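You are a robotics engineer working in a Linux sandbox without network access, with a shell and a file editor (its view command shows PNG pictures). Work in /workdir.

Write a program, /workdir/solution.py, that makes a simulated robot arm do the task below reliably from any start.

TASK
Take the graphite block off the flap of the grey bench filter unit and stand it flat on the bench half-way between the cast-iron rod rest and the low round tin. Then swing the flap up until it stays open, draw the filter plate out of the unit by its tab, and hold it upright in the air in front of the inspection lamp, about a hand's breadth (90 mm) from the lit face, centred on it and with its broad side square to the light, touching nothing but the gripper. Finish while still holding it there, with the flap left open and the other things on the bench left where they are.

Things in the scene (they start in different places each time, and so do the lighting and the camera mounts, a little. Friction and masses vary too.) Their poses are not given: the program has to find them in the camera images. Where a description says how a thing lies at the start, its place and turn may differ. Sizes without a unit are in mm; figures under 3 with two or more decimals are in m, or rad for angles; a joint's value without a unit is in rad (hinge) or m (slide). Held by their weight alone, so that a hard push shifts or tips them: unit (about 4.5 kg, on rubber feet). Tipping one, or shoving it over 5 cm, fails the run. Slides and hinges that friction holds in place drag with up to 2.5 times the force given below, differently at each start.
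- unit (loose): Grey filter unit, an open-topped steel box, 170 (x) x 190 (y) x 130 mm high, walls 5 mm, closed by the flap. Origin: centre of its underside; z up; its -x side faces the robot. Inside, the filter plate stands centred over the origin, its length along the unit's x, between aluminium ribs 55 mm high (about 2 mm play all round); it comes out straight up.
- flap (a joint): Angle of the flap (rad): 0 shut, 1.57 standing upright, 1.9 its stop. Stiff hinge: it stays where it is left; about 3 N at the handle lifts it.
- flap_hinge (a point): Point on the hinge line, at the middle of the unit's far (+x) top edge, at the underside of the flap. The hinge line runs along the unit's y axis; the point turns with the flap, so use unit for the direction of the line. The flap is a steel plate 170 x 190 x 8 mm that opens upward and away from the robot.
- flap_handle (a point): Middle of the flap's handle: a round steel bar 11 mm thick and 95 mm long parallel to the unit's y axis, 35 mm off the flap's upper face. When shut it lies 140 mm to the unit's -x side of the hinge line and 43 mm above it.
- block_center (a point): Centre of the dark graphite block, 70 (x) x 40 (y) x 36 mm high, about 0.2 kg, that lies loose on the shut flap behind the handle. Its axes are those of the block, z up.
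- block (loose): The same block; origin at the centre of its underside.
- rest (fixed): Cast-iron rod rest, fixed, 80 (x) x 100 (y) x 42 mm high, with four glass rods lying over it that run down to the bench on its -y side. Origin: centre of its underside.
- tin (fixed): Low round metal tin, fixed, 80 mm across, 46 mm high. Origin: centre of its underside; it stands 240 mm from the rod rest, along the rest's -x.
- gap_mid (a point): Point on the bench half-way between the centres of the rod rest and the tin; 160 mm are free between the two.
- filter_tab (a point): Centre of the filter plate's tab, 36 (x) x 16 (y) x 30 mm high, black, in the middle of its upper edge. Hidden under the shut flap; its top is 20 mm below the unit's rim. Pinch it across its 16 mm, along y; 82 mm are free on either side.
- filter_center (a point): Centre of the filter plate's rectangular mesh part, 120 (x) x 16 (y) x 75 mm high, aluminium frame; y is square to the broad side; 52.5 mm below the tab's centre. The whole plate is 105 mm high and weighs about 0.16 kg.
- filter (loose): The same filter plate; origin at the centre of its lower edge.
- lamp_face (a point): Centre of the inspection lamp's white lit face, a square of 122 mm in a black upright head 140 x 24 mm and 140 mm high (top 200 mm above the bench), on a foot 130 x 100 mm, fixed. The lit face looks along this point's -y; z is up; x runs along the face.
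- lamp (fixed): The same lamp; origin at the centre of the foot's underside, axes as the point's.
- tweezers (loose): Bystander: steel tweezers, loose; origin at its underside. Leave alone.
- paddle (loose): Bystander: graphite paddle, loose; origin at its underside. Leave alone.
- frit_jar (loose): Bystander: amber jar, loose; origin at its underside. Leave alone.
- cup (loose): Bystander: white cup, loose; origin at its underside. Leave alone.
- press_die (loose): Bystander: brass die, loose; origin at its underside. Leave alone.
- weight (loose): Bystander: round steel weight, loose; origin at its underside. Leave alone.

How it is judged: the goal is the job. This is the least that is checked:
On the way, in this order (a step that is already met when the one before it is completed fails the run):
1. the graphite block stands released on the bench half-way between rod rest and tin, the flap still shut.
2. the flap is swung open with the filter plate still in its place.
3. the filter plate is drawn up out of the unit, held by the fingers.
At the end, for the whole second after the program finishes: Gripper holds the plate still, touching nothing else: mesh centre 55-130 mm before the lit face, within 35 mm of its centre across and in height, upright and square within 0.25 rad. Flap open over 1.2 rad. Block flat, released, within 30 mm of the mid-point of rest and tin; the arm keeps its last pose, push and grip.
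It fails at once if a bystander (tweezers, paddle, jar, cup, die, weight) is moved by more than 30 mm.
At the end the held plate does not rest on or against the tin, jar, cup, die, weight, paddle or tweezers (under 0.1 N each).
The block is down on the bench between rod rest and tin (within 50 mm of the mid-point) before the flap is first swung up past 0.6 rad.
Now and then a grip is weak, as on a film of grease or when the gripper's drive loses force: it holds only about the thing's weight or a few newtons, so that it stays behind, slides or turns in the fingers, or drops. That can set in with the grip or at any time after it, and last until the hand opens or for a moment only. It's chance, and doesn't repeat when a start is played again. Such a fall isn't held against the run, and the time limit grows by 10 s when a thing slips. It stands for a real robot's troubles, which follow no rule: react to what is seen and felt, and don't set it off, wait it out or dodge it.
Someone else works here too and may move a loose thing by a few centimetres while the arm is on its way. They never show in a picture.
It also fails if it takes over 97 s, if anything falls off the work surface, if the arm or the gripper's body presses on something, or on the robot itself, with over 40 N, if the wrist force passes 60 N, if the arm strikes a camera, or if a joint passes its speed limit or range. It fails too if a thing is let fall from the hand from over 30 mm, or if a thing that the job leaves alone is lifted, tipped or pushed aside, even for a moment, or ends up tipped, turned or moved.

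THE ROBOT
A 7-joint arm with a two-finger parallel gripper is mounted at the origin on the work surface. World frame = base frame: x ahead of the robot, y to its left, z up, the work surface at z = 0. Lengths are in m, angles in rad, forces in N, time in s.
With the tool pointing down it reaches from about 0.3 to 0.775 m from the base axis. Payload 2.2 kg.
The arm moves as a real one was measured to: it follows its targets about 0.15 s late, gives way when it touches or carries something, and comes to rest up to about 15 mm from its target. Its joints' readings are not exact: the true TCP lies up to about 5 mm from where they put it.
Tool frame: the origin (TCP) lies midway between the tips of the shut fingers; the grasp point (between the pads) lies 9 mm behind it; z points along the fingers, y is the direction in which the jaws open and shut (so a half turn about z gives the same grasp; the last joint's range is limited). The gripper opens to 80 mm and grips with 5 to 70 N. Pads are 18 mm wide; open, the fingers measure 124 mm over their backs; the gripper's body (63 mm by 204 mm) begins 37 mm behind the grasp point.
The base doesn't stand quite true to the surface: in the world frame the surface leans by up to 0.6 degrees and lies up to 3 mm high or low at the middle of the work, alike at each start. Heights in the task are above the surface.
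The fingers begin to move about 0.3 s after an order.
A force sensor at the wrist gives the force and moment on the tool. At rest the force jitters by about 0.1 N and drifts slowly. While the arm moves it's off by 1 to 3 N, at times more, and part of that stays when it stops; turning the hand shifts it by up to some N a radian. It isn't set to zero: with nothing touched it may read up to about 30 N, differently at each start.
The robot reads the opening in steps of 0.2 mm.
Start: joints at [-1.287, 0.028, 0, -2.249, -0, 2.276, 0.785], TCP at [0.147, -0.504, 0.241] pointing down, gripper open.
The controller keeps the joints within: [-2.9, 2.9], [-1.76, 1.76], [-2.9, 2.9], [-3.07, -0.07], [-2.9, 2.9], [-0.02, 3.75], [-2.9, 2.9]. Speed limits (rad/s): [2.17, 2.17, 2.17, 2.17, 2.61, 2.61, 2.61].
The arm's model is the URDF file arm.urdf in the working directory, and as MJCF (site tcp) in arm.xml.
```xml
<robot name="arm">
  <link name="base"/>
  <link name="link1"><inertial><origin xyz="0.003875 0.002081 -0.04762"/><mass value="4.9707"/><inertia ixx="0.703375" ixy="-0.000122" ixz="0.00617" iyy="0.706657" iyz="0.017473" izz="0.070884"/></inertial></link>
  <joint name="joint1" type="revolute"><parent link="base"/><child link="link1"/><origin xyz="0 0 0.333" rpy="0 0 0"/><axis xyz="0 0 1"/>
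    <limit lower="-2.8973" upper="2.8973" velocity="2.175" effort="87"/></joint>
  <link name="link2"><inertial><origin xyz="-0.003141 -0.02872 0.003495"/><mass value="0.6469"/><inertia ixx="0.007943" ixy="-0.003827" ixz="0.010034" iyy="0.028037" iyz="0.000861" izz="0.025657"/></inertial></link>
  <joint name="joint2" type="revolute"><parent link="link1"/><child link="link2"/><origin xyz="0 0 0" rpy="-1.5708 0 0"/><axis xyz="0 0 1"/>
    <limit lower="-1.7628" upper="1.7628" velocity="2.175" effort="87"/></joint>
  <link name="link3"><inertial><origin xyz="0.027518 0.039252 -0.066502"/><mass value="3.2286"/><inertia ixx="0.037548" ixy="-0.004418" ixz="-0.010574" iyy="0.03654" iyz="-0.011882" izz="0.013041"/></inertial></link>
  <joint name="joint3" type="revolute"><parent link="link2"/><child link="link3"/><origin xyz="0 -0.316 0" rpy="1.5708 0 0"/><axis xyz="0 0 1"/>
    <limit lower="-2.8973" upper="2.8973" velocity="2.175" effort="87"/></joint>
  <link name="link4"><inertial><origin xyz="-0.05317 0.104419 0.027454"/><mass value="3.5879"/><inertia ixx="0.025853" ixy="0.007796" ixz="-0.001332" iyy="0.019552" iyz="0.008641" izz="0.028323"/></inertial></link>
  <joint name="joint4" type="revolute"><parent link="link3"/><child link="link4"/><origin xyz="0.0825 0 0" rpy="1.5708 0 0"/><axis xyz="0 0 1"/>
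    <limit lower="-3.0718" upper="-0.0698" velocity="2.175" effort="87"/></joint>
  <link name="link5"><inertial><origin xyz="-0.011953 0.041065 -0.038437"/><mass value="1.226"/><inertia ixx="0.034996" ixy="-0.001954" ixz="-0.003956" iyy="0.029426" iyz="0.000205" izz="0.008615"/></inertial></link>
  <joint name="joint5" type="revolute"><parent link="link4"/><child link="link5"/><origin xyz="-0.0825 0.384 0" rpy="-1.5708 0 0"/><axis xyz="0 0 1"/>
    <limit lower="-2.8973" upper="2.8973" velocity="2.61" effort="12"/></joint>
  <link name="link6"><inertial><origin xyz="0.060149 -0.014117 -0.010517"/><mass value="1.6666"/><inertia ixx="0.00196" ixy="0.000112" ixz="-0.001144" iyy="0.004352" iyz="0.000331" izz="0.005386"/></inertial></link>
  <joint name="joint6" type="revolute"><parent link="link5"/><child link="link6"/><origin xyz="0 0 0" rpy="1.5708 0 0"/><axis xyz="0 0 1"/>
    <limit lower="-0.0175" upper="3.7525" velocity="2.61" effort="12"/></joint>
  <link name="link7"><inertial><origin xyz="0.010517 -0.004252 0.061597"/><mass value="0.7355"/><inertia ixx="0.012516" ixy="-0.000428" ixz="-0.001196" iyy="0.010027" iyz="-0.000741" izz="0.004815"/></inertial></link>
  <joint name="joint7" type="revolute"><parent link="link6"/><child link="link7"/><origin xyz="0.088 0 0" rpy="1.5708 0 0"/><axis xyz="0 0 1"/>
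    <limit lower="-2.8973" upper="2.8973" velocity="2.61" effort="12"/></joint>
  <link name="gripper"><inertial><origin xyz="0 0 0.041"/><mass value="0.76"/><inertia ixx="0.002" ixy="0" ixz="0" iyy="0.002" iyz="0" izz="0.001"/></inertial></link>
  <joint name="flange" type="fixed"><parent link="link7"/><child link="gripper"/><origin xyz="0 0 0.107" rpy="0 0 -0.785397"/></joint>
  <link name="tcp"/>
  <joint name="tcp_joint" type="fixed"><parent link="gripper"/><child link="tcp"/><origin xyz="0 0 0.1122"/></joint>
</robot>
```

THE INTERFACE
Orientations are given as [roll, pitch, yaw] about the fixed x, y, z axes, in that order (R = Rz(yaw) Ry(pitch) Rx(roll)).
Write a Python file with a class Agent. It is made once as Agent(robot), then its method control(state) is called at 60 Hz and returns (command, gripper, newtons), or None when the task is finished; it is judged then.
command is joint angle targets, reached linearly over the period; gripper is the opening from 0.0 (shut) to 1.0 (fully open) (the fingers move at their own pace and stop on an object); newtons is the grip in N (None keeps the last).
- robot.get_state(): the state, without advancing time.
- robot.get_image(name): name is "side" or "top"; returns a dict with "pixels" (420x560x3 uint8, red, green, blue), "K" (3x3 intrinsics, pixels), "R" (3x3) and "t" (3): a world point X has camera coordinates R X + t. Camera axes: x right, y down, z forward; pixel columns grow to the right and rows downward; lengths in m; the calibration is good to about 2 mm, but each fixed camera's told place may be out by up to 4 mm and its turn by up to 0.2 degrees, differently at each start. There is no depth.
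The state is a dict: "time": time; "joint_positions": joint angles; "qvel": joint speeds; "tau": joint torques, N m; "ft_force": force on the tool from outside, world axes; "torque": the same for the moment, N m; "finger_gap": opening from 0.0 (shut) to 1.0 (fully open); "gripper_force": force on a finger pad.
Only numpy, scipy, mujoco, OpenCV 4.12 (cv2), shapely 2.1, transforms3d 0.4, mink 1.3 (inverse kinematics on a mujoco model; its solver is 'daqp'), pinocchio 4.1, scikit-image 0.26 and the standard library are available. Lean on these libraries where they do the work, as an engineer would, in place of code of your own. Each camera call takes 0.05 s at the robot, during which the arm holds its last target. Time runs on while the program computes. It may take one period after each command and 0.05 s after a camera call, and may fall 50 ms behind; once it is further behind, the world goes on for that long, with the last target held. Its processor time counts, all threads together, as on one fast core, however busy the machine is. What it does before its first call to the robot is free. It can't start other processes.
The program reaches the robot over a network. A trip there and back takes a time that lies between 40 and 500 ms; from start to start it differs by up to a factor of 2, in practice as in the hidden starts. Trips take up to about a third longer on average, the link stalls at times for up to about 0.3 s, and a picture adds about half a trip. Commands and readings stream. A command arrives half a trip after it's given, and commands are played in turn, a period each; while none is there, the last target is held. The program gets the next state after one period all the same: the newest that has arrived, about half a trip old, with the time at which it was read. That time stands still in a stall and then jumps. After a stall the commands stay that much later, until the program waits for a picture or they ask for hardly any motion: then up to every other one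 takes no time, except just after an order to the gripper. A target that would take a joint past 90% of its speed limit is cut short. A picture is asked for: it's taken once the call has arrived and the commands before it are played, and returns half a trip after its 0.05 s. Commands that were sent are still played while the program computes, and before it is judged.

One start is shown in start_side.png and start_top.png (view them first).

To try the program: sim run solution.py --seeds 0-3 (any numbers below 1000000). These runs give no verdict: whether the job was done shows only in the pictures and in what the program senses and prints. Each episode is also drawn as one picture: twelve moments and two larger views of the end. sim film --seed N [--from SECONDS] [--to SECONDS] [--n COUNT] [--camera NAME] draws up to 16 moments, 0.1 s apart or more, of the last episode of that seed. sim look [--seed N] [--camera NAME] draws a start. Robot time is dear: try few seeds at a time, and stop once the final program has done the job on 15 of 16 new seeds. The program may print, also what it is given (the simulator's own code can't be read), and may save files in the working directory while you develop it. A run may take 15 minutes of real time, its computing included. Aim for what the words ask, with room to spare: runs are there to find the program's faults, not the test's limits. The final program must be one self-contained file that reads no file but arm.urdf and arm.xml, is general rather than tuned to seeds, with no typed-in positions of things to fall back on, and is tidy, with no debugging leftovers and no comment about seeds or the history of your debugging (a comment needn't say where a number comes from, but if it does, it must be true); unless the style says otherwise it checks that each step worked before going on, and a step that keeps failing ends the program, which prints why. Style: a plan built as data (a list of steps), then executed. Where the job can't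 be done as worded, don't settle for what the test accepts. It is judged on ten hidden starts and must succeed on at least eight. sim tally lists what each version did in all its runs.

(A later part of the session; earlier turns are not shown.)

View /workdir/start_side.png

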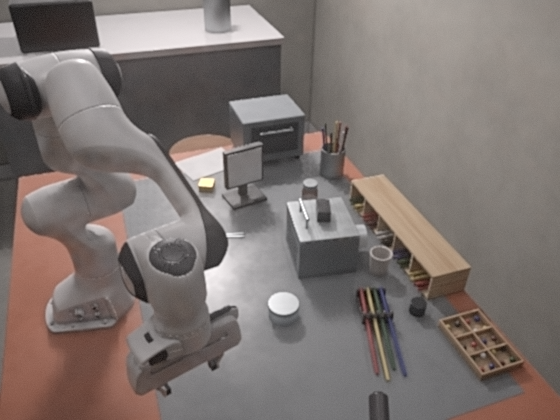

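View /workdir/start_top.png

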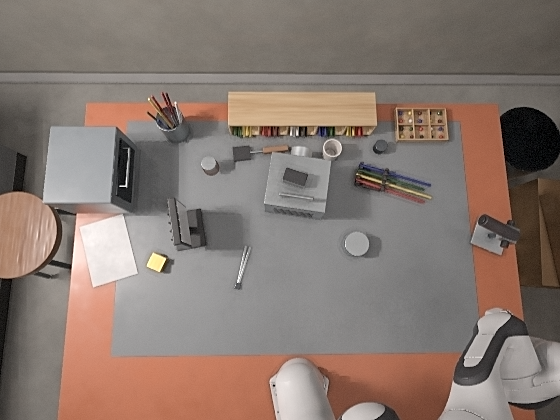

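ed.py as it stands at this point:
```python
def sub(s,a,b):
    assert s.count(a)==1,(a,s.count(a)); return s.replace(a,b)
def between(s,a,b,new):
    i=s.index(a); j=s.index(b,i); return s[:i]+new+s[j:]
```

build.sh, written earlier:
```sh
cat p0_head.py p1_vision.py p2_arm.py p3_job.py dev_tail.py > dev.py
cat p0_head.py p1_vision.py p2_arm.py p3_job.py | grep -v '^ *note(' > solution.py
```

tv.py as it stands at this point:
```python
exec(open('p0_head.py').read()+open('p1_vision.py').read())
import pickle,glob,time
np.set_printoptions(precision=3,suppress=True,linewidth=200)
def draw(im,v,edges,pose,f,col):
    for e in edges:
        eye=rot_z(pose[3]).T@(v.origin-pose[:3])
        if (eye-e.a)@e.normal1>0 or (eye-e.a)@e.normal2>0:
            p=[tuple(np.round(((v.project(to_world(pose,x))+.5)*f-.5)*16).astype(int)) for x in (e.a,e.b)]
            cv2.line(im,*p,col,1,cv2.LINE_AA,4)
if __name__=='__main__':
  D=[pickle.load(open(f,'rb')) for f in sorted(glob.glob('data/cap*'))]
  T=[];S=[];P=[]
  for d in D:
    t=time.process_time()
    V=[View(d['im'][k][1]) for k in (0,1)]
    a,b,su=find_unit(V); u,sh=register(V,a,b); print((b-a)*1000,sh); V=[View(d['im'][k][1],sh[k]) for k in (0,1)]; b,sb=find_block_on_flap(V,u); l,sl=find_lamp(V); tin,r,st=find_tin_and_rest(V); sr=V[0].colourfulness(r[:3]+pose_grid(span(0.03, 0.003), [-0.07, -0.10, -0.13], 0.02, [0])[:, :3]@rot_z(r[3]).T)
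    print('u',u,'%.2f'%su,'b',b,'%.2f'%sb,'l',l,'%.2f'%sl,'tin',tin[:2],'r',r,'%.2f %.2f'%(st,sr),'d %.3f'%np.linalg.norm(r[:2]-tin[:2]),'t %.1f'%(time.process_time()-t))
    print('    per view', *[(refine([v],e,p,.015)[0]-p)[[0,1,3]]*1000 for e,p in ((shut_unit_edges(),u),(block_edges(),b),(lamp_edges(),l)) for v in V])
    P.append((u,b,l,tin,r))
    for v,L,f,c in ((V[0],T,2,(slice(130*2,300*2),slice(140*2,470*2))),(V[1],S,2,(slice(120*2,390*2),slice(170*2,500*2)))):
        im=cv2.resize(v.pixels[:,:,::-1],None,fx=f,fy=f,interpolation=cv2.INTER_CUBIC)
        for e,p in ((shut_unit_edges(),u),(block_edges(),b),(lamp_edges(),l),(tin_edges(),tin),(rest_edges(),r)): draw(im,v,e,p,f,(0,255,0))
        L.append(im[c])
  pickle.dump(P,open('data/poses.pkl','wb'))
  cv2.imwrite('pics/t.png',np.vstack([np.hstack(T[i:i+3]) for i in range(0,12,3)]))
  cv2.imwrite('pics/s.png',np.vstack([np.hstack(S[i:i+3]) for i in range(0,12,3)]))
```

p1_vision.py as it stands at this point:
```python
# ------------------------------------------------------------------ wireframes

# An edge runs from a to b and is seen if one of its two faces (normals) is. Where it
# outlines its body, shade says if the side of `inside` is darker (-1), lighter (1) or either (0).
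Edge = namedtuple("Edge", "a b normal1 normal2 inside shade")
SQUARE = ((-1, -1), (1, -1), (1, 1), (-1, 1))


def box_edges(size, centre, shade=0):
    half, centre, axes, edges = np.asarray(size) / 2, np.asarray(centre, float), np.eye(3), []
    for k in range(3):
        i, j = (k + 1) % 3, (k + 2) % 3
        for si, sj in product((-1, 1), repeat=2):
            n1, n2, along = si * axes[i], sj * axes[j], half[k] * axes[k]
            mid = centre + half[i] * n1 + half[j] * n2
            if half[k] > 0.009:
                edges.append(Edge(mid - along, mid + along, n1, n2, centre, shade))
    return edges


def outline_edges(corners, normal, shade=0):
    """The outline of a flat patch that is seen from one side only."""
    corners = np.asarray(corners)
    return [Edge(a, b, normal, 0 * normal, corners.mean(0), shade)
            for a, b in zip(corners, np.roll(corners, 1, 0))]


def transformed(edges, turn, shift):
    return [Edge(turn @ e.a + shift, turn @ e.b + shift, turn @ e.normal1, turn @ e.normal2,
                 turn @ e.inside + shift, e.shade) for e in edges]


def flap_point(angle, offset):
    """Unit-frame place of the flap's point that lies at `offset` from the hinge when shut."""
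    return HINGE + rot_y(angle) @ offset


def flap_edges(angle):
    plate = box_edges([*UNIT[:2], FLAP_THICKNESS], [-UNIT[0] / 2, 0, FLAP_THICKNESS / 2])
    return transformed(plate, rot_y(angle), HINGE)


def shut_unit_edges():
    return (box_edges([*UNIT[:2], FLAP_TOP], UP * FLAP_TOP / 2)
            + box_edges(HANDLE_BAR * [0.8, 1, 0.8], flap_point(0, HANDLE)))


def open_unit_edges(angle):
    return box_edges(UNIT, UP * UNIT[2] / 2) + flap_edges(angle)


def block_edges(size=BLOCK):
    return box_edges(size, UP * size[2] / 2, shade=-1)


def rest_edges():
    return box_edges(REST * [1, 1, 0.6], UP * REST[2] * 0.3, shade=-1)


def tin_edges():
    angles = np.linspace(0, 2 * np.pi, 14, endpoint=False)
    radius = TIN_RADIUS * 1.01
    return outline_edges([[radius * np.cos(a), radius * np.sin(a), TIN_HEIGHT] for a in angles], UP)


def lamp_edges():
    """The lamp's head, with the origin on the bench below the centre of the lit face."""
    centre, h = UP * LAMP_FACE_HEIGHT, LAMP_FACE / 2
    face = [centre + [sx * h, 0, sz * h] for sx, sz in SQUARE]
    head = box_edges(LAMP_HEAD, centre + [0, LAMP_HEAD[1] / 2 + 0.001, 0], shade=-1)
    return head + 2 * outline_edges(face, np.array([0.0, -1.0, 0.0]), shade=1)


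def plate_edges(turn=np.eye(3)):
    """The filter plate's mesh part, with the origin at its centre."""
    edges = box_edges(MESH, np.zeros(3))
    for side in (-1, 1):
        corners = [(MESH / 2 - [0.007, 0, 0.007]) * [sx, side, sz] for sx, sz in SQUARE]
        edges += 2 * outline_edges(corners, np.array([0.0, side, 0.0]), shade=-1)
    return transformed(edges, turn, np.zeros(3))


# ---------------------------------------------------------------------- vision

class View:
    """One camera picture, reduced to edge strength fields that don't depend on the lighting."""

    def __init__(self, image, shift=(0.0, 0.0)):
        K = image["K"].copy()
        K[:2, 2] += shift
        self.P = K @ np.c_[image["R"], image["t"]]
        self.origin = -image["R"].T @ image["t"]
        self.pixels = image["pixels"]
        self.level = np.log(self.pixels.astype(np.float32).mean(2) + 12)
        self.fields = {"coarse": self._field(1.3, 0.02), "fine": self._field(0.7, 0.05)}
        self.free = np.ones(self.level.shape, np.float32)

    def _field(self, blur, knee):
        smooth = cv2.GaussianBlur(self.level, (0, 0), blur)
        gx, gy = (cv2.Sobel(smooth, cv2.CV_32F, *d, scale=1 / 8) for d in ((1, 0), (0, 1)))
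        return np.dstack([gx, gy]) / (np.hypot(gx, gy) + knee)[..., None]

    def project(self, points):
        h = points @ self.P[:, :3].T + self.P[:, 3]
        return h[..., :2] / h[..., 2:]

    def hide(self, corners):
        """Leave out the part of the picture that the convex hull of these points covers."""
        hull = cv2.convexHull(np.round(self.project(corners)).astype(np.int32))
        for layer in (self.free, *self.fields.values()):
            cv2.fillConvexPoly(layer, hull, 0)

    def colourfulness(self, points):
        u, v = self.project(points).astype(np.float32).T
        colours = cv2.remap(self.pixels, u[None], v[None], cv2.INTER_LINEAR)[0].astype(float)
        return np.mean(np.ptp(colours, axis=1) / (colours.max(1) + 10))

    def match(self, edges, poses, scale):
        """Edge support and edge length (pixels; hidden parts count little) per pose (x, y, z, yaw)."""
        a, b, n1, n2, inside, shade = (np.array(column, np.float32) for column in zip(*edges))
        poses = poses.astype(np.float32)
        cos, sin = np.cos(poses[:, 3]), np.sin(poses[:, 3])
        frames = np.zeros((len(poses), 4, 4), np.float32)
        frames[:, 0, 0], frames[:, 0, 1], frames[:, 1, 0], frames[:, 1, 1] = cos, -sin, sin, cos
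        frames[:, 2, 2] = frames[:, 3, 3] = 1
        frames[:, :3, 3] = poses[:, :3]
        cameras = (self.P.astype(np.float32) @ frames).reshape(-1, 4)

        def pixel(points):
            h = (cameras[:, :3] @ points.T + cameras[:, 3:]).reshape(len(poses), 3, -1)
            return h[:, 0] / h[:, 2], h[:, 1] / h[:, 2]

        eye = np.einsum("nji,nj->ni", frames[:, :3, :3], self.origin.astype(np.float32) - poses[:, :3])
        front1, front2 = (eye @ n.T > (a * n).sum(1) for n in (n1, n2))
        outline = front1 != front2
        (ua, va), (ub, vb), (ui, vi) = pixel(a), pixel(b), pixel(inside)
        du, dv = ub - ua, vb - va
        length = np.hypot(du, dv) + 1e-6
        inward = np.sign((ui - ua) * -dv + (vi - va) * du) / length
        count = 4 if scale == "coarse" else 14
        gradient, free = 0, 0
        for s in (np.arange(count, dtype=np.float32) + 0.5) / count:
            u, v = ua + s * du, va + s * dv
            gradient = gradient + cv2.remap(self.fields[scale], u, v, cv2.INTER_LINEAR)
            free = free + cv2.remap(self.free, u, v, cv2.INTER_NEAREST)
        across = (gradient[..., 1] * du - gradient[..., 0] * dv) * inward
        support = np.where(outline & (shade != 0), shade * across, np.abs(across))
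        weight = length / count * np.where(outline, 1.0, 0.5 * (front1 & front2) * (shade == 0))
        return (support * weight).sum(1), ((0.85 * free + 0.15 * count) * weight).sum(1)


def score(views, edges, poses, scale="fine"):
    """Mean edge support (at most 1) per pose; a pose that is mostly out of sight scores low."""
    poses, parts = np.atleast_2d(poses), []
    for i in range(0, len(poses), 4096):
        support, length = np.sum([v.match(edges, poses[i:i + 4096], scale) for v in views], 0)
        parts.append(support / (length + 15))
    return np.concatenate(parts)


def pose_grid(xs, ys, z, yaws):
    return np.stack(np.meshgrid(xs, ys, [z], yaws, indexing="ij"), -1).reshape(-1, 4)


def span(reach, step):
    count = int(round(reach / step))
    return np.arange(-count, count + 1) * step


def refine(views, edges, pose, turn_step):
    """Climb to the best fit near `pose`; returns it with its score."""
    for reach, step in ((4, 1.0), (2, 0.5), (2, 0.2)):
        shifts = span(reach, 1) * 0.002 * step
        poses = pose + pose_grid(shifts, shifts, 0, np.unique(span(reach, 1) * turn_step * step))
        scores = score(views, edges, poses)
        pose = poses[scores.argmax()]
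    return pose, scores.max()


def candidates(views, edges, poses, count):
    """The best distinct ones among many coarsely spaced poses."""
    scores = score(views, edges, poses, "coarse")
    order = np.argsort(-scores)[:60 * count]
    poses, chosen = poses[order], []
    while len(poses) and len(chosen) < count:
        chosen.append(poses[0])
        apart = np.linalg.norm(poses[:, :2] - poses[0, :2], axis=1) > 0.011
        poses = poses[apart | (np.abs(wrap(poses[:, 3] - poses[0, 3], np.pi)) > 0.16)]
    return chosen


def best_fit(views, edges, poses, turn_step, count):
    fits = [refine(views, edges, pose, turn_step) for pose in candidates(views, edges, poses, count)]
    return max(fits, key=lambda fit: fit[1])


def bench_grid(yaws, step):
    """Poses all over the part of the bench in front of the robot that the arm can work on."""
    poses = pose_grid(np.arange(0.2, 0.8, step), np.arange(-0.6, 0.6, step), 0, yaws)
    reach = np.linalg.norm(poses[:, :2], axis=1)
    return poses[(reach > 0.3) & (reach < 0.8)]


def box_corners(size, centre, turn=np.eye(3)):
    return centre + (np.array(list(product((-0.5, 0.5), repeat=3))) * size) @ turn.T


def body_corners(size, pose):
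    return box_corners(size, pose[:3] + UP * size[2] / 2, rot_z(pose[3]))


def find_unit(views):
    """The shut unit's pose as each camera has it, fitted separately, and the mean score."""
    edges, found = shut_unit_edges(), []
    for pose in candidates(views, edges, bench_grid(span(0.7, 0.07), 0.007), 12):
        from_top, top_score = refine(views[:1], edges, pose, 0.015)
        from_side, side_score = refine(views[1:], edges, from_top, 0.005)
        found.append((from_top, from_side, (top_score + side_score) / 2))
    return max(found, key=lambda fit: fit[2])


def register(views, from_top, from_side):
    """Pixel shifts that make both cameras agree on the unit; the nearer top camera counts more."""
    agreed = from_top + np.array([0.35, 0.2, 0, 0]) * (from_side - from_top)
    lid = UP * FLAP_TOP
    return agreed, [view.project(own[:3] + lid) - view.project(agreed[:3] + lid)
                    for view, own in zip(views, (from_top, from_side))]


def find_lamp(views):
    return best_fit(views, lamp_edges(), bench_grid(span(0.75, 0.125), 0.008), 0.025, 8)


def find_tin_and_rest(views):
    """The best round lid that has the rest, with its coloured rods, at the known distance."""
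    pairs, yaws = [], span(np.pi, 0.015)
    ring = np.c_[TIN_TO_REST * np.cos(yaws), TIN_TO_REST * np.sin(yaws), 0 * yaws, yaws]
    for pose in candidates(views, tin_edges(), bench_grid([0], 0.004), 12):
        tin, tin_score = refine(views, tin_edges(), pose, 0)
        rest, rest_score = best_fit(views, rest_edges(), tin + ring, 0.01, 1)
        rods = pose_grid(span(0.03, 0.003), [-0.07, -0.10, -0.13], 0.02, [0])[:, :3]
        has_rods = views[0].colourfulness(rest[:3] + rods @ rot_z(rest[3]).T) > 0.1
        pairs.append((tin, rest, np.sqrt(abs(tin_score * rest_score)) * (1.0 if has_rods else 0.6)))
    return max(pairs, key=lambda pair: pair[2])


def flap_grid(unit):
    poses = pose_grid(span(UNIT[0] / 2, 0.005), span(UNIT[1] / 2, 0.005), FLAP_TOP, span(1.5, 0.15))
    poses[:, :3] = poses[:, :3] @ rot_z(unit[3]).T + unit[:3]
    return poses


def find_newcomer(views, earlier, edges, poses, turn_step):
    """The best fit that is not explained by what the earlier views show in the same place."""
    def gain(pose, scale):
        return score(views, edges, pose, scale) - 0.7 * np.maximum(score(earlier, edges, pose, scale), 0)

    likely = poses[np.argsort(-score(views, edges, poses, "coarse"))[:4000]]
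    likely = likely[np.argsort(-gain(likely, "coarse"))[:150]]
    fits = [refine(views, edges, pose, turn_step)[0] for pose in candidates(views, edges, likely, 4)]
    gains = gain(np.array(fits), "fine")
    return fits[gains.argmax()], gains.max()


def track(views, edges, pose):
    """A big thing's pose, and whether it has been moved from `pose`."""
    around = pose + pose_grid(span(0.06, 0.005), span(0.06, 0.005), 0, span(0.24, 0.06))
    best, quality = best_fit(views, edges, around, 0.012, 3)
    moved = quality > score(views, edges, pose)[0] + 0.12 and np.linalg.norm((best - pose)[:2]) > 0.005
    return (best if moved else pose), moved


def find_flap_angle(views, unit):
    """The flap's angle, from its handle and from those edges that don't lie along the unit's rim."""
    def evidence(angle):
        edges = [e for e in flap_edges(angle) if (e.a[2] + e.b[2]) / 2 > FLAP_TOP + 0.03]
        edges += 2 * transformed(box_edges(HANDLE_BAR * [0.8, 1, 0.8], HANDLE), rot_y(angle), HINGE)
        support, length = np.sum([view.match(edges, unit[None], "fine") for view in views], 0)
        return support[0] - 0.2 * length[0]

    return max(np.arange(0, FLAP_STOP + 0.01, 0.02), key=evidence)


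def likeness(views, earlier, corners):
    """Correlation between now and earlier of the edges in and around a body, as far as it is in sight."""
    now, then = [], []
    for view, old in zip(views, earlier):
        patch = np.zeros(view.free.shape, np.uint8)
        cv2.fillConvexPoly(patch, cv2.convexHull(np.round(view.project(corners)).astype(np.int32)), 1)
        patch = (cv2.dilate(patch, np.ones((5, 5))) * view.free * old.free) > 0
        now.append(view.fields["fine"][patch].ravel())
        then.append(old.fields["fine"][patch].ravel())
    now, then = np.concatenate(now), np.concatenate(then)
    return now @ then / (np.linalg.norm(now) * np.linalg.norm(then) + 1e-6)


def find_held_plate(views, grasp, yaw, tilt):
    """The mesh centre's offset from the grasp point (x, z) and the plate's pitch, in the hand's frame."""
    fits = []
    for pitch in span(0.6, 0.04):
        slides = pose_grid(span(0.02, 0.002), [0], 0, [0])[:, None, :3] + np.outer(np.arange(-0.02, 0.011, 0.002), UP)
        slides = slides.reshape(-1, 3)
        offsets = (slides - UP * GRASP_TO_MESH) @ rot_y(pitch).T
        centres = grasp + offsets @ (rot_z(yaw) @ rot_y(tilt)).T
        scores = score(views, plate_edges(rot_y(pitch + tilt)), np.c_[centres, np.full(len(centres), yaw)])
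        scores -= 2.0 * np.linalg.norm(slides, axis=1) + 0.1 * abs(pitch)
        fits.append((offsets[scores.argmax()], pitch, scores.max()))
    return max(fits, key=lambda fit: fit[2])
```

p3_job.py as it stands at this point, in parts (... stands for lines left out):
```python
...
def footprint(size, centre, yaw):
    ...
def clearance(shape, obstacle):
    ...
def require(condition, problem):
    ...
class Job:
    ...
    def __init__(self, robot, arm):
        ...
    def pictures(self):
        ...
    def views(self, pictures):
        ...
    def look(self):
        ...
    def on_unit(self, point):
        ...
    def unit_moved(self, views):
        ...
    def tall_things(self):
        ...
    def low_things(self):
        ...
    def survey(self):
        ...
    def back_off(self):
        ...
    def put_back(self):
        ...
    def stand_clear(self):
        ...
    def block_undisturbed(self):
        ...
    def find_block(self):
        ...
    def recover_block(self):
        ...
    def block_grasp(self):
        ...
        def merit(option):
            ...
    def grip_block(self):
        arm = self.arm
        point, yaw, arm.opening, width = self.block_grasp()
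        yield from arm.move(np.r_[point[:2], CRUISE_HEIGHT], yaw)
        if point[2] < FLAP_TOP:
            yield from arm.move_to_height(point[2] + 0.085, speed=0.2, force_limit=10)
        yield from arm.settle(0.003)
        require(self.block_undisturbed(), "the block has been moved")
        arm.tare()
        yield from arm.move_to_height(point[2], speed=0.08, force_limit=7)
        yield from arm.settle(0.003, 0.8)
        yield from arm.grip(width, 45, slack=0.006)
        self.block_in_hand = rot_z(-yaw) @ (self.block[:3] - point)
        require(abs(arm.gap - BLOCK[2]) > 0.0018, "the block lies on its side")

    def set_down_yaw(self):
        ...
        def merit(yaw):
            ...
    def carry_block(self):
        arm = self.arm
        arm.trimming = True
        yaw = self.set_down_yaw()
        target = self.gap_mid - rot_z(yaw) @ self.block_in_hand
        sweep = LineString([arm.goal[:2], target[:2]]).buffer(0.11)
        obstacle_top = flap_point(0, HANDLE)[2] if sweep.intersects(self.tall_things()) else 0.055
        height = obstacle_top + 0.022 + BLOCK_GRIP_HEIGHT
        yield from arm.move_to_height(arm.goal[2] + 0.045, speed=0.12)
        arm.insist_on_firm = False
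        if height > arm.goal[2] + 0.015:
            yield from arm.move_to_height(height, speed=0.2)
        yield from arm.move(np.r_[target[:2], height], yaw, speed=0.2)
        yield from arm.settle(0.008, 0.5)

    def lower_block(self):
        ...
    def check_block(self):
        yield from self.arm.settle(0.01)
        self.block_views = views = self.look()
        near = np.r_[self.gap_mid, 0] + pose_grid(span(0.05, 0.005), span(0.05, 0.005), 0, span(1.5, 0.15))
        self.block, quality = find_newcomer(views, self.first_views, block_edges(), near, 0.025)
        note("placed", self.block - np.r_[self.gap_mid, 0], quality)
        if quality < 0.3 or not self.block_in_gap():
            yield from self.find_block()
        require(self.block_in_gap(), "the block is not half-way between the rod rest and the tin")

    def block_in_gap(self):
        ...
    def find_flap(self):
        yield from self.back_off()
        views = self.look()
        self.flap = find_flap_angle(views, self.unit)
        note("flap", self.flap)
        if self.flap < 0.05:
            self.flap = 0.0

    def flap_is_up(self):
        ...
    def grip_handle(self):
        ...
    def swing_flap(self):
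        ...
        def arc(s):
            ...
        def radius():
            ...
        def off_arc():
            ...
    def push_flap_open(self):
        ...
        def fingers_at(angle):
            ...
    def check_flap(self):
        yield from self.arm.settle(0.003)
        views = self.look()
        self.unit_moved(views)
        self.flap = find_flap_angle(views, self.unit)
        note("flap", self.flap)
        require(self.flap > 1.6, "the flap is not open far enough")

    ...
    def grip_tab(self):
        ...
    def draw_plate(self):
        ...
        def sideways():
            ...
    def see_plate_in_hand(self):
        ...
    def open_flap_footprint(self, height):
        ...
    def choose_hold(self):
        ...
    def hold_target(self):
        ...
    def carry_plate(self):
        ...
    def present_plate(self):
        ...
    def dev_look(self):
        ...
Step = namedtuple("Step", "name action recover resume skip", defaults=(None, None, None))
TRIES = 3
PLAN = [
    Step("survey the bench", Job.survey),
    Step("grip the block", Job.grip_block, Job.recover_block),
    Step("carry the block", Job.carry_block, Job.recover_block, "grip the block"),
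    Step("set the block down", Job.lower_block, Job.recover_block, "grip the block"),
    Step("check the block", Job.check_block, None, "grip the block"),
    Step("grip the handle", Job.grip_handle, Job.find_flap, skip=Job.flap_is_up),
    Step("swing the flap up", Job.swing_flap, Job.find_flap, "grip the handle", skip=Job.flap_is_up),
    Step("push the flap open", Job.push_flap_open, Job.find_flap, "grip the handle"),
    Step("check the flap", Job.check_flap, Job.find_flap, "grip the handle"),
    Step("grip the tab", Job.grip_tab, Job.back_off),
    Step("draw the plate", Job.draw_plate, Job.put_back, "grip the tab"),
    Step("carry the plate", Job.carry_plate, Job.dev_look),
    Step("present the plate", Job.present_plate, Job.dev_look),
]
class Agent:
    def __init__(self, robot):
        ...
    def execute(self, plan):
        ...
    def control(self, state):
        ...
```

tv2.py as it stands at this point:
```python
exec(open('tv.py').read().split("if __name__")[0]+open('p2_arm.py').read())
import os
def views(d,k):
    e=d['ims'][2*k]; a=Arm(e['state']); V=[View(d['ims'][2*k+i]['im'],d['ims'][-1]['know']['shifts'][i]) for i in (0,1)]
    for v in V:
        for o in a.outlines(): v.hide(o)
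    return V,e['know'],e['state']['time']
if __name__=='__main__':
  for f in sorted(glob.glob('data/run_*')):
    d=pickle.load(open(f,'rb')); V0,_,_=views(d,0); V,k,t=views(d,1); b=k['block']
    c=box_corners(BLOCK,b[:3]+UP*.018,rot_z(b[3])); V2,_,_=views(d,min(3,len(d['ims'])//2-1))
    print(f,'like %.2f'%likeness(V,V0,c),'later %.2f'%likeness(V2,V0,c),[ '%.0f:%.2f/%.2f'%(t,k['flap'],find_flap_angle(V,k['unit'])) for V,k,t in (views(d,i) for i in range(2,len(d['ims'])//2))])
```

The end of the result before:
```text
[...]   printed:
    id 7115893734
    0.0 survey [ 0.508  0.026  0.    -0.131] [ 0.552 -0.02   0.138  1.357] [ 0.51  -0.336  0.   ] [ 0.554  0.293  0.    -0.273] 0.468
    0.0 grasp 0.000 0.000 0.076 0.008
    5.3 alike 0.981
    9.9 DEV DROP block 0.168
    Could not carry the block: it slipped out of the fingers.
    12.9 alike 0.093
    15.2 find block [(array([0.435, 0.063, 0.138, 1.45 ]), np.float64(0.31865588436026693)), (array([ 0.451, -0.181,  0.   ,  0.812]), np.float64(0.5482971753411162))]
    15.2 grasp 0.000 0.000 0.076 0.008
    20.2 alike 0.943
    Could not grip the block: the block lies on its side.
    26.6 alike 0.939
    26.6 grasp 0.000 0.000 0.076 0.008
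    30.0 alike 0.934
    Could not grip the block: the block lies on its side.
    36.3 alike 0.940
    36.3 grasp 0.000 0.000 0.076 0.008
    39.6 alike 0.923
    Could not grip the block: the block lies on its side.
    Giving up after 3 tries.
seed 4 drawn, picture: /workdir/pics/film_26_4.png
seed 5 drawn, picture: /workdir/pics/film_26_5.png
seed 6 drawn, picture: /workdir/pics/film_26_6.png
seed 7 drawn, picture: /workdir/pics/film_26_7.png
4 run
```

```bash
cd /workdir; python - <<'E'
import pickle,numpy as np,cv2
T=[]
for id,k in [('7115944287',-1),('7115882667',-1),('7115920795',-1),('7115882667',5)]:
    d=pickle.load(open('data/run_%s.pkl'%id,'rb')); I=d['ims']
    if k>0: a=I[2*k]['im']['pixels'][140:300,230:490,::-1]; b=I[2*k+1]['im']['pixels'][220:380,200:460,::-1]
    else: a=I[2*k]['im']['pixels'][130:290,120:380,::-1]; b=I[2*k+1]['im']['pixels'][110:270,170:430,::-1]
    T.append(cv2.resize(np.hstack([a,b]),None,fx=3,fy=3,interpolation=cv2.INTER_CUBIC)); print(I[2*k]['state']['time'])
cv2.imwrite('pics/t.png',np.vstack(T))
E
```

View /workdir/pics/t.png

```text
69.925
74.5333
68.8
35.0167
```

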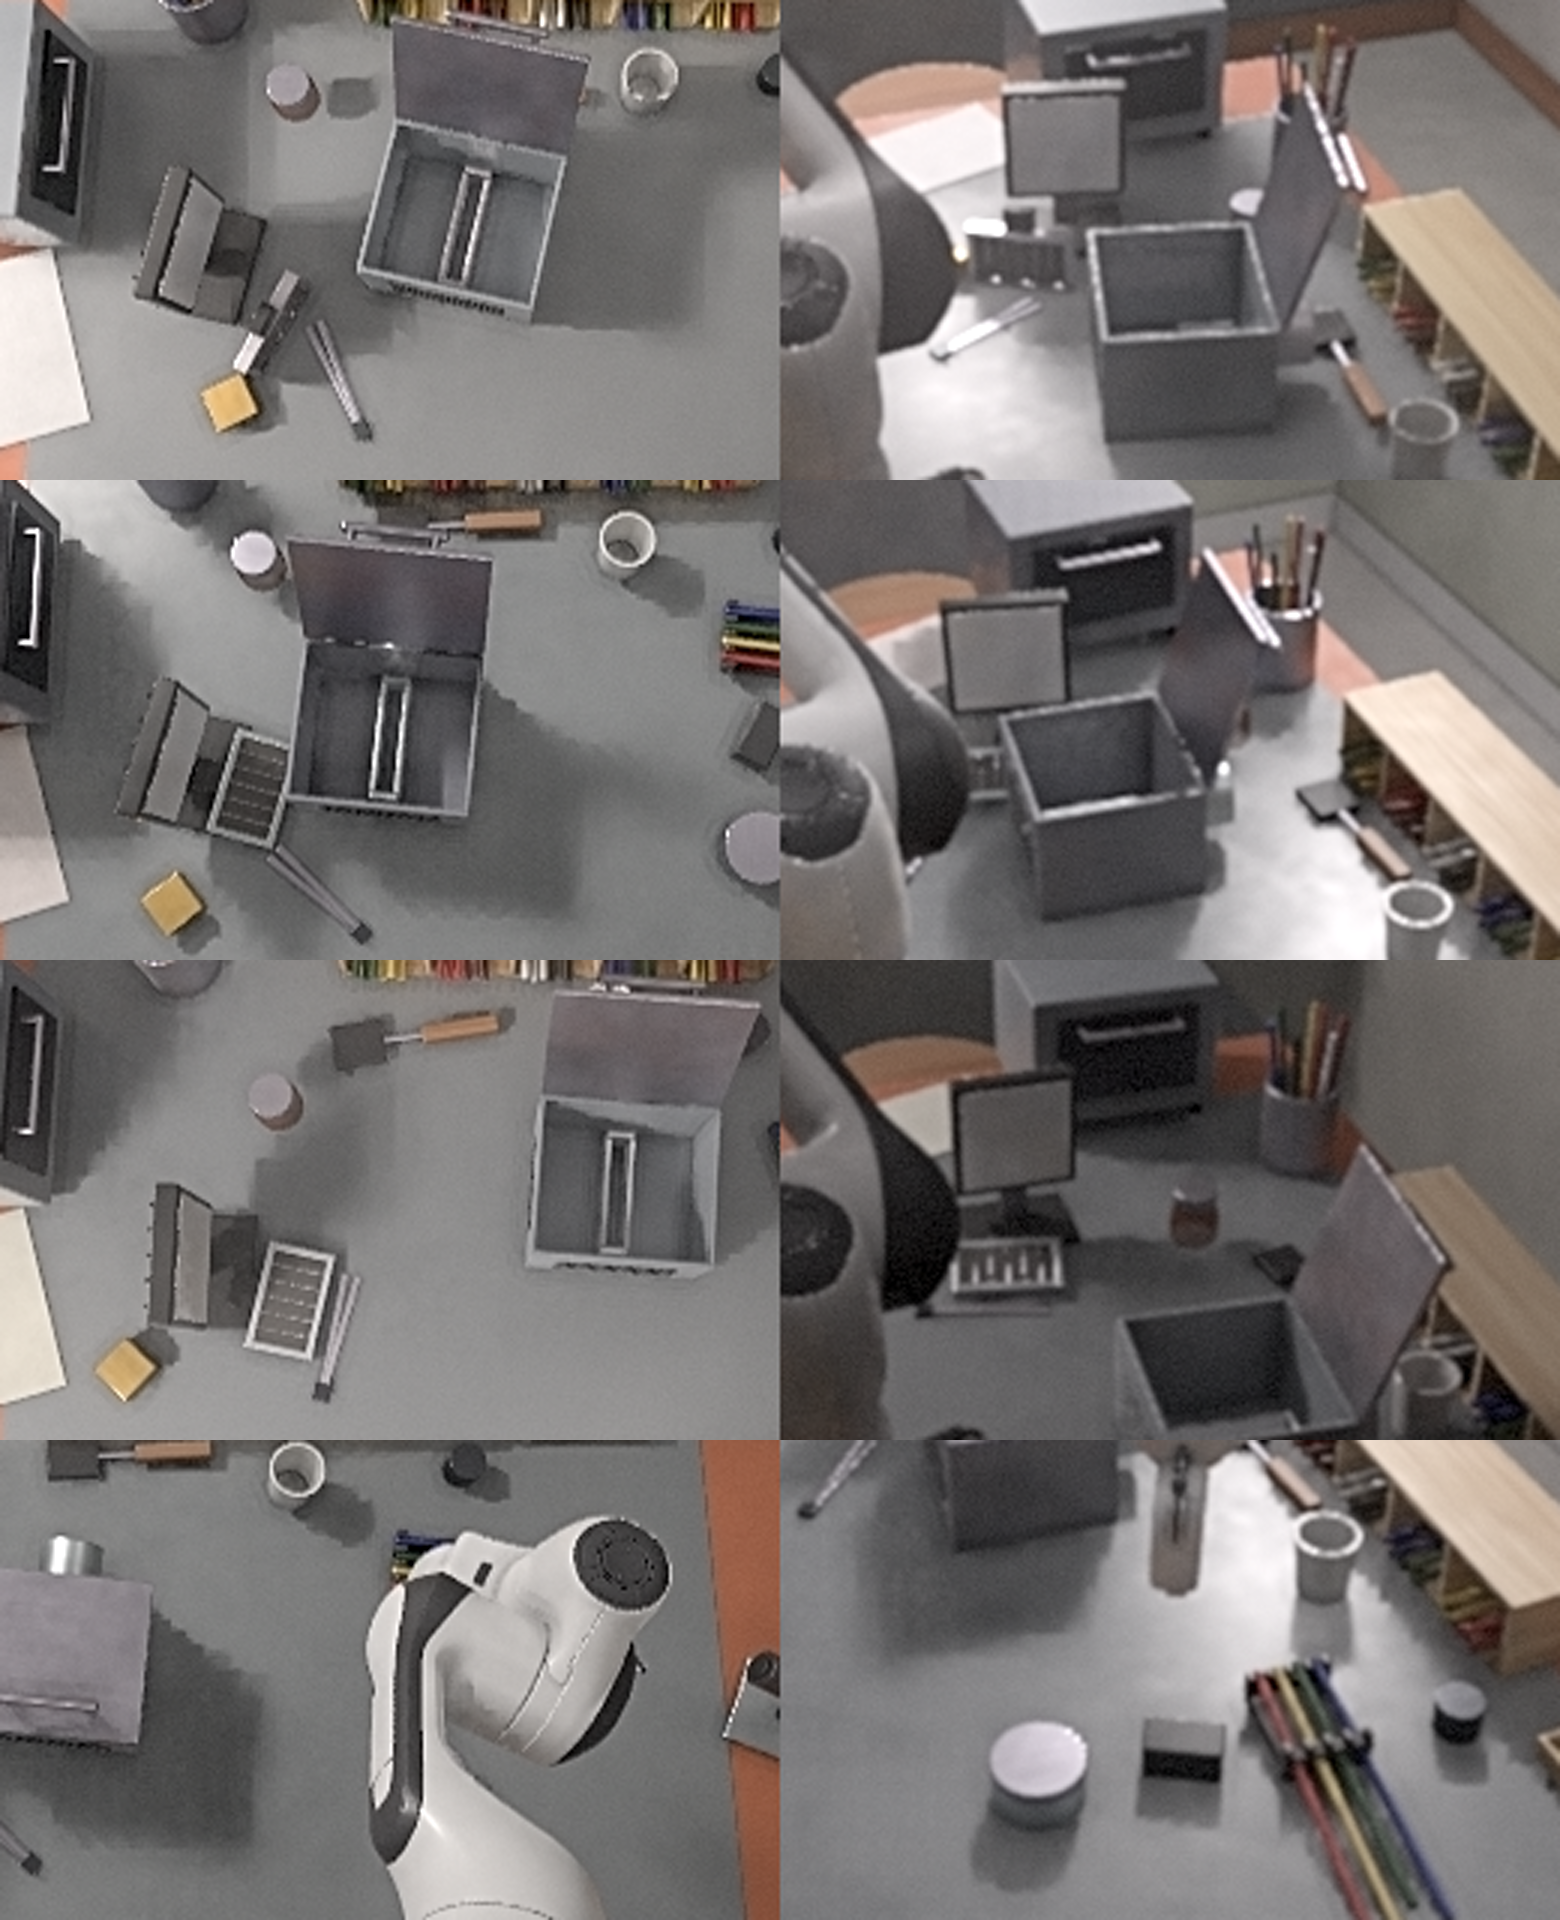

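```bash
cd /workdir; python - <<'E'
from ed import *
s=open('p1_vision.py').read()
s=between(s,"def find_flap_angle","def likeness",'''def find_flap_angle(views, shut_views, unit):
    """The flap's angle, from edges of handle and plate that were not there while it was shut."""
    bar = box_corners(HANDLE_BAR, to_world(unit, flap_point(0, HANDLE)), rot_z(unit[3]))
    if likeness(views, shut_views, bar) > 0.75:
        return 0.0

    def evidence(angle):
        edges = [e for e in flap_edges(angle) if (e.a[2] + e.b[2]) / 2 > FLAP_TOP + 0.03]
        edges += 2 * transformed(box_edges(HANDLE_BAR * [0.8, 1, 0.8], HANDLE), rot_y(angle), HINGE)
        total = 0.0
        for view, shut in zip(views, shut_views):
            support, length = view.match(edges, unit[None], "fine")
            total += support[0] - length[0] * (0.15 + 0.6 * score([shut], edges, unit)[0])
        return total

    return max(np.arange(0, FLAP_STOP + 0.01, 0.02), key=evidence)


''')
s=sub(s,"[:2]) > 0.005\n","[:2]) > 0.010\n")
open('p1_vision.py','w').write(s)
s=open('p3_job.py').read()
s=s.replace("find_flap_angle(views, self.unit)","find_flap_angle(views, self.first_views, self.unit)")
s=between(s,"        near = np.r_[self.gap_mid, 0]","        note(\"placed\"",'''        expected = np.r_[self.gap_mid, self.arm.goal[3] + self.block_in_hand[3]]
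        self.block, quality = refine(views, block_edges(), expected, 0.025)
''')
s=sub(s,"self.block_in_hand = rot_z(-yaw) @ (self.block[:3] - point)","self.block_in_hand = np.r_[rot_z(-yaw) @ (self.block[:3] - point), self.block[3] - yaw]")
s=sub(s,"@ self.block_in_hand\n","@ self.block_in_hand[:3]\n")
s=sub(s,"if quality < 0.3 or","if quality < 0.35 or")
open('p3_job.py','w').write(s)
E
cat > tv3.py <<'E'
exec(open('tv2.py').read().replace('exec(open(','exec(open(',1).split("\nif __name__=='__main__':\n  for f")[0])
for f in sorted(glob.glob('data/run_*')):
    d=pickle.load(open(f,'rb')); V0,_,_=views(d,0)
    print(f[9:14],[ '%.2f/%.2f(%.2f)'%(k['flap'],find_flap_angle(V,V0,k['unit']),likeness(V,V0,box_corners(HANDLE_BAR, to_world(k['unit'], flap_point(0, HANDLE)), rot_z(k['unit'][3])))) for V,k,t in (views(d,i) for i in range(2,len(d['ims'])//2) if d['ims'][2*i]['name']!='dup')])
E
python tv3.py | tr -d "'"; sh build.sh; sim run dev.py --seeds 7-14 > o.txt;  grep -v 'STEP\|False\| q \|grasp\|drawn' o.txt
```

```text
64455 [0.00/0.00(0.99), 0.00/0.00(1.00), 0.00/0.00(1.00), 0.00/0.00(0.99), 0.00/0.00(0.98), 0.00/0.00(0.99), 1.84/1.80(0.07), 1.78/1.80(0.10), 1.78/1.80(0.11), 1.78/1.80(-0.01)]
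66988 [0.00/0.00(0.97), 0.00/0.00(1.00), 1.84/1.86(0.13), 1.86/1.86(0.10), 1.86/1.86(-0.04), 1.86/1.86(-0.04)]
66988 [0.00/0.00(0.96), 0.00/0.00(0.97), 1.84/1.80(0.20), 1.82/1.80(0.23), 1.82/1.80(0.02), 1.82/1.80(0.05)]
66989 [0.00/0.00(0.93), 0.00/0.00(0.85), 1.84/1.80(0.18), 1.82/1.86(0.17), 1.82/1.82(0.13), 1.82/1.86(0.07)]
66989 [0.00/0.00(1.00), 0.00/0.00(0.97), 0.00/0.00(1.00), 1.84/1.86(0.15), 1.88/1.86(0.17), 1.88/1.86(0.33), 1.88/1.86(0.04)]
68544 [0.00/0.00(1.00), 0.00/0.00(0.84), 0.00/0.00(0.84), 0.00/0.00(0.83)]
68544 [0.00/0.00(0.99), 0.00/0.00(0.99), 0.00/0.00(0.98), 0.00/0.00(0.98), 0.00/0.00(0.99), 0.00/0.00(0.98)]
68544 [0.00/0.00(0.99), 0.00/0.00(0.99), 0.00/0.00(0.99)]
68545 [0.00/0.00(1.00), 0.00/0.00(0.98), 0.00/0.00(0.98), 0.00/0.00(1.00), 1.84/1.80(0.19), 0.00/1.80(0.17), 0.00/1.80(0.15), 0.00/1.80(0.17), 0.00/1.80(0.21), 0.00/1.80(0.13), 0.00/1.80(0.21)]
71158 [0.00/0.00(0.98), 0.00/0.00(0.99), 0.00/0.00(0.98), 0.00/0.00(0.98), 0.00/0.00(0.99), 0.00/0.00(0.98), 1.84/1.82(0.18), 1.82/1.82(0.14), 1.82/1.82(-0.00)]
71158 [0.00/0.00(0.99), 0.00/0.00(1.00), 0.00/0.00(0.98), 0.00/0.00(0.97), 0.00/0.00(0.97), 0.00/0.00(0.97), 0.00/0.00(0.98)]
71159 [0.00/0.00(0.99), 0.00/0.00(0.99), 0.00/0.00(0.98), 0.00/0.00(0.98), 0.00/0.00(0.99), 1.84/1.86(0.17), 1.86/1.86(0.19), 1.86/1.86(0.05)]
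71159 [0.00/0.00(0.99), 0.00/0.00(1.00), 0.00/0.00(0.99), 0.00/0.00(0.99), 0.00/0.00(0.99), 1.84/1.80(0.16), 1.84/1.84(0.16), 1.84/1.84(0.01)]
seed 7: ran (54.02 s, 1.59 s of it while the program computed)
  peaks (forces smoothed over 0.04 s; joint_speed as a share of its limit): {'wrist_N': 17.16, 'joint_speed': 0.53}
  printed:
    id 7221589585
    0.0 survey [ 0.508  0.026  0.    -0.131] [ 0.552 -0.02   0.138  1.357] [ 0.51  -0.336  0.   ] [ 0.554  0.293  0.    -0.273] 0.468
    5.2 alike 0.982
    15.8 touch bench 0.018
    18.9 placed [ 0.    -0.003  0.     0.45 ] 0.504
    24.8 height error 0.004
    30.4 swung 1.205 0.155
    38.8 flap 1.800
    43.9 tab force [-0.298 -0.09   0.673]
    47.1 in hand [0.004 0.    0.002] 0.000 0.564
    47.1 hold (np.float64(0.0), array([ 0.53 ,  0.207,  0.13 , -0.273]), np.float64(0.07070864340669279), array([0., 0., 0.]))
    52.3 in hand [0.    0.    0.006] 0.000 0.493
    52.6 final [-0.001 -0.     0.001] [0.011 0.051 0.072] 59.832
    Done: the filter plate is held in front of the lamp.
seed 8: ran (58.38 s, 1.96 s of it while the program computed)
  peaks (forces smoothed over 0.04 s; joint_speed as a share of its limit): {'wrist_N': 15.03, 'joint_speed': 0.54}
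  printed:
    id 7221673988
    0.0 survey [0.536 0.126 0.    0.137] [ 0.557  0.15   0.138 -0.37 ] [ 0.524 -0.27   0.   ] [ 0.599  0.315  0.    -0.122] 0.382
    5.8 alike 0.977
    16.8 touch bench 0.017
    19.9 placed [-0.003 -0.003  0.    -0.19 ] 0.531
    26.6 height error 0.005
    32.2 swung 1.205 0.156
    40.9 flap 1.800
    45.7 tab force [-0.603  0.042 -0.582]
    49.1 in hand [-0.004  0.    -0.   ] 0.000 0.576
    49.1 hold (np.float64(0.6879754731756549), array([ 0.588,  0.254,  0.13 , -0.122]), np.float64(0.011458260652066546), array([-0.004,  0.028,  0.   ]))
    The unit is in the way: the plate is held 62 mm from the lamp, 4 mm off centre and 0.00 rad off square.
    56.6 in hand [-0.008  0.    -0.002] 0.000 0.464
    57.0 final [ 0.002  0.001 -0.001] [-0.309  0.342  0.085] 59.701
    Done: the filter plate is held in front of the lamp.
seed 9: ran (57.73 s, 2.45 s of it while the program computed)
  peaks (forces smoothed over 0.04 s; joint_speed as a share of its limit): {'wrist_N': 15.0, 'joint_speed': 0.77}
  printed:
    id 7221670676
    0.0 survey [ 0.508 -0.084  0.     0.14 ] [ 0.544 -0.101  0.138  0.32 ] [ 0.484 -0.327  0.   ] [0.559 0.404 0.    0.263] 0.327
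    5.0 alike 0.995
    14.3 touch bench 0.018
    16.4 placed [-0.001  0.008  0.     0.283] 0.317
    19.2 find block [(array([ 0.417, -0.082,  0.138,  1.137]), np.float64(0.19899664684063237)), (array([ 0.48 , -0.323,  0.   ,  0.305]), np.float64(0.41563702559381616))]
    26.3 height error 0.003
    32.0 swung 1.198 0.156
    40.3 flap 1.820
    45.0 tab force [-0.137 -1.324 -0.898]
    48.3 in hand [-0.004  0.     0.004] 0.000 0.460
    48.3 hold (np.float64(0.0), array([0.582, 0.317, 0.13 , 0.263]), np.float64(0.18646439824801417), array([0., 0., 0.]))
    56.0 in hand [0.    0.    0.002] 0.000 0.506
    56.4 final [ 0.001  0.001 -0.001] [0.2   0.052 0.013] 59.463
    Done: the filter plate is held in front of the lamp.
seed 10: ran (66.94 s, 2.45 s of it while the program computed)
  peaks (forces smoothed over 0.04 s; joint_speed as a share of its limit): {'wrist_N': 16.56, 'joint_speed': 0.77}
  printed:
    id 7221644868
    0.0 survey [ 0.561 -0.086  0.    -0.176] [ 0.587 -0.117  0.138  0.333] [ 0.506 -0.372  0.   ] [0.534 0.337 0.    0.263] 0.374
    5.0 alike 0.975
    15.7 touch bench 0.016
    18.8 placed [-0.001 -0.005  0.     0.33 ] 0.322
    21.8 find block [(array([ 0.49 , -0.042,  0.138,  1.387]), np.float64(0.294640277212284)), (array([ 0.506, -0.37 ,  0.   ,  0.347]), np.float64(0.4840669157488494))]
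    29.3 height error 0.004
    35.0 swung 1.200 0.156
    43.4 flap 1.860
    48.8 tab force [-0.109  0.094 -0.326]
    Could not draw the plate: the grip has gone weak (16 N).
    56.0 tab force [-0.269 -0.401  0.48 ]
    59.2 in hand [-0.004  0.     0.   ] 0.040 0.543
    59.2 hold (np.float64(0.0), array([0.557, 0.25 , 0.13 , 0.263]), np.float64(0.187968735130294), array([0., 0., 0.]))
    65.2 in hand [ 0.  0. -0.] 0.000 0.503
    65.5 final [-0.001 -0.     0.001] [0.271 0.2   0.18 ] 60.000
    Done: the filter plate is held in front of the lamp.
seed 11: ran (56.83 s, 2.18 s of it while the program computed)
  peaks (forces smoothed over 0.04 s; joint_speed as a share of its limit): {'wrist_N': 15.14, 'joint_speed': 0.75}
  printed:
    id 7263029690
    0.0 survey [ 0.498 -0.064  0.    -0.231] [ 0.54  -0.078  0.138  1.312] [ 0.487 -0.333  0.   ] [ 0.538  0.366  0.    -0.02 ] 0.377
    5.5 alike 0.986
    15.4 touch bench 0.017
    17.5 placed [-0.006 -0.006  0.     0.83 ] 0.348
    19.7 find block [(array([ 0.419, -0.066,  0.138,  1.355]), np.float64(0.25631664928867265)), (array([ 0.483, -0.334,  0.   ,  0.812]), np.float64(0.49655507758203493))]
    26.5 height error 0.003
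    32.2 swung 1.209 0.155
    40.8 flap 1.860
    45.6 tab force [ 0.372 -0.288 -0.069]
    48.8 in hand [-0.006  0.     0.004] 0.000 0.421
    48.8 hold (np.float64(0.0), array([ 0.536,  0.276,  0.13 , -0.02 ]), np.float64(0.18230017291026432), array([0., 0., 0.]))
    55.0 in hand [-0.006  0.     0.002] 0.000 0.446
    55.4 final [-0.001 -0.     0.001] [-0.393 -0.088  0.257] 59.997
    Done: the filter plate is held in front of the lamp.
seed 12: ran (61.0 s, 1.62 s of it while the program computed)
  peaks (forces smoothed over 0.04 s; joint_speed as a share of its limit): {'wrist_N': 16.75, 'joint_speed': 0.56}
  printed:
    id 7265087690
    0.0 survey [ 0.508  0.149  0.    -0.161] [0.534 0.16  0.138 0.357] [ 0.504 -0.322  0.   ] [0.553 0.414 0.    0.247] 0.383
    5.5 alike 0.981
    16.3 touch bench 0.018
    19.3 placed [-0.001 -0.001  0.     0.05 ] 0.566
    24.8 height error 0.004
    30.4 swung 1.216 0.154
    39.0 flap 1.860
    43.7 tab force [-0.345  0.207 -0.278]
    46.9 in hand [-0.008  0.     0.002] 0.040 0.564
    46.9 hold (np.float64(0.01666666666666667), array([0.574, 0.331, 0.13 , 0.247]), np.float64(0.016064274715605984), array([0.   , 0.005, 0.   ]))
    The unit is in the way: the plate is held 85 mm from the lamp, 0 mm off centre and 0.00 rad off square.
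    52.5 in hand [-0.011  0.     0.001] 0.120 0.513
    52.9 final [-0.005 -0.002  0.001] [ 0.39  -0.143 -0.181] 38.344
    Could not present the plate: the plate is not where it should be.
    Giving up, no way to recover: dev.
seed 13: ran (56.15 s, 1.76 s of it while the program computed)
  peaks (forces smoothed over 0.04 s; joint_speed as a share of its limit): {'wrist_N': 17.42, 'joint_speed': 0.76}
  printed:
    id 7266196010
    0.0 survey [ 0.56   0.103  0.    -0.113] [0.579 0.13  0.138 1.505] [ 0.541 -0.268  0.   ] [0.538 0.403 0.    0.033] 0.418
    5.5 alike 0.994
    16.9 touch bench 0.018
    20.2 placed [ 0.005 -0.001  0.     2.827] 0.476
    26.5 height error 0.005
    32.2 swung 1.197 0.157
    41.0 flap 1.860
    45.9 tab force [ 0.462 -0.537 -0.178]
    49.0 in hand [-0.004  0.     0.006] 0.000 0.533
    49.0 hold (np.float64(0.0), array([0.541, 0.313, 0.13 , 0.033]), np.float64(0.09691794623873207), array([0., 0., 0.]))
    54.4 in hand [-0.004  0.     0.01 ] -0.040 0.518
    54.8 final [-0.001 -0.001  0.001] [ 0.373 -0.106 -0.228] 59.839
    Done: the filter plate is held in front of the lamp.
seed 14: ran (56.23 s, 1.59 s of it while the program computed)
  peaks (forces smoothed over 0.04 s; joint_speed as a share of its limit): {'wrist_N': 16.85, 'joint_speed': 0.51}
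  printed:
    id 7272337136
    0.0 survey [ 0.483 -0.089  0.     0.177] [ 0.516 -0.071  0.138  0.425] [ 0.529 -0.329  0.   ] [ 0.604  0.357  0.    -0.045] 0.387
    4.5 alike 0.961
    15.3 touch bench 0.016
    17.5 placed [0.001 0.005 0.    0.315] 0.359
    23.5 height error 0.003
    29.2 swung 1.198 0.156
    37.5 flap 1.800
    42.3 tab force [ 0.377 -1.675 -0.105]
    45.8 in hand [-0.004  0.     0.006] -0.040 0.535
    45.8 hold (np.float64(0.0), array([ 0.6  ,  0.267,  0.13 , -0.045]), np.float64(0.12798951933197464), array([0., 0., 0.]))
    54.4 in hand [-0.002  0.     0.008] 0.000 0.504
    54.8 final [ 0.002  0.001 -0.   ] [ 0.148 -0.238  0.218] 59.223
    Done: the filter plate is held in front of the lamp.
8 run
```

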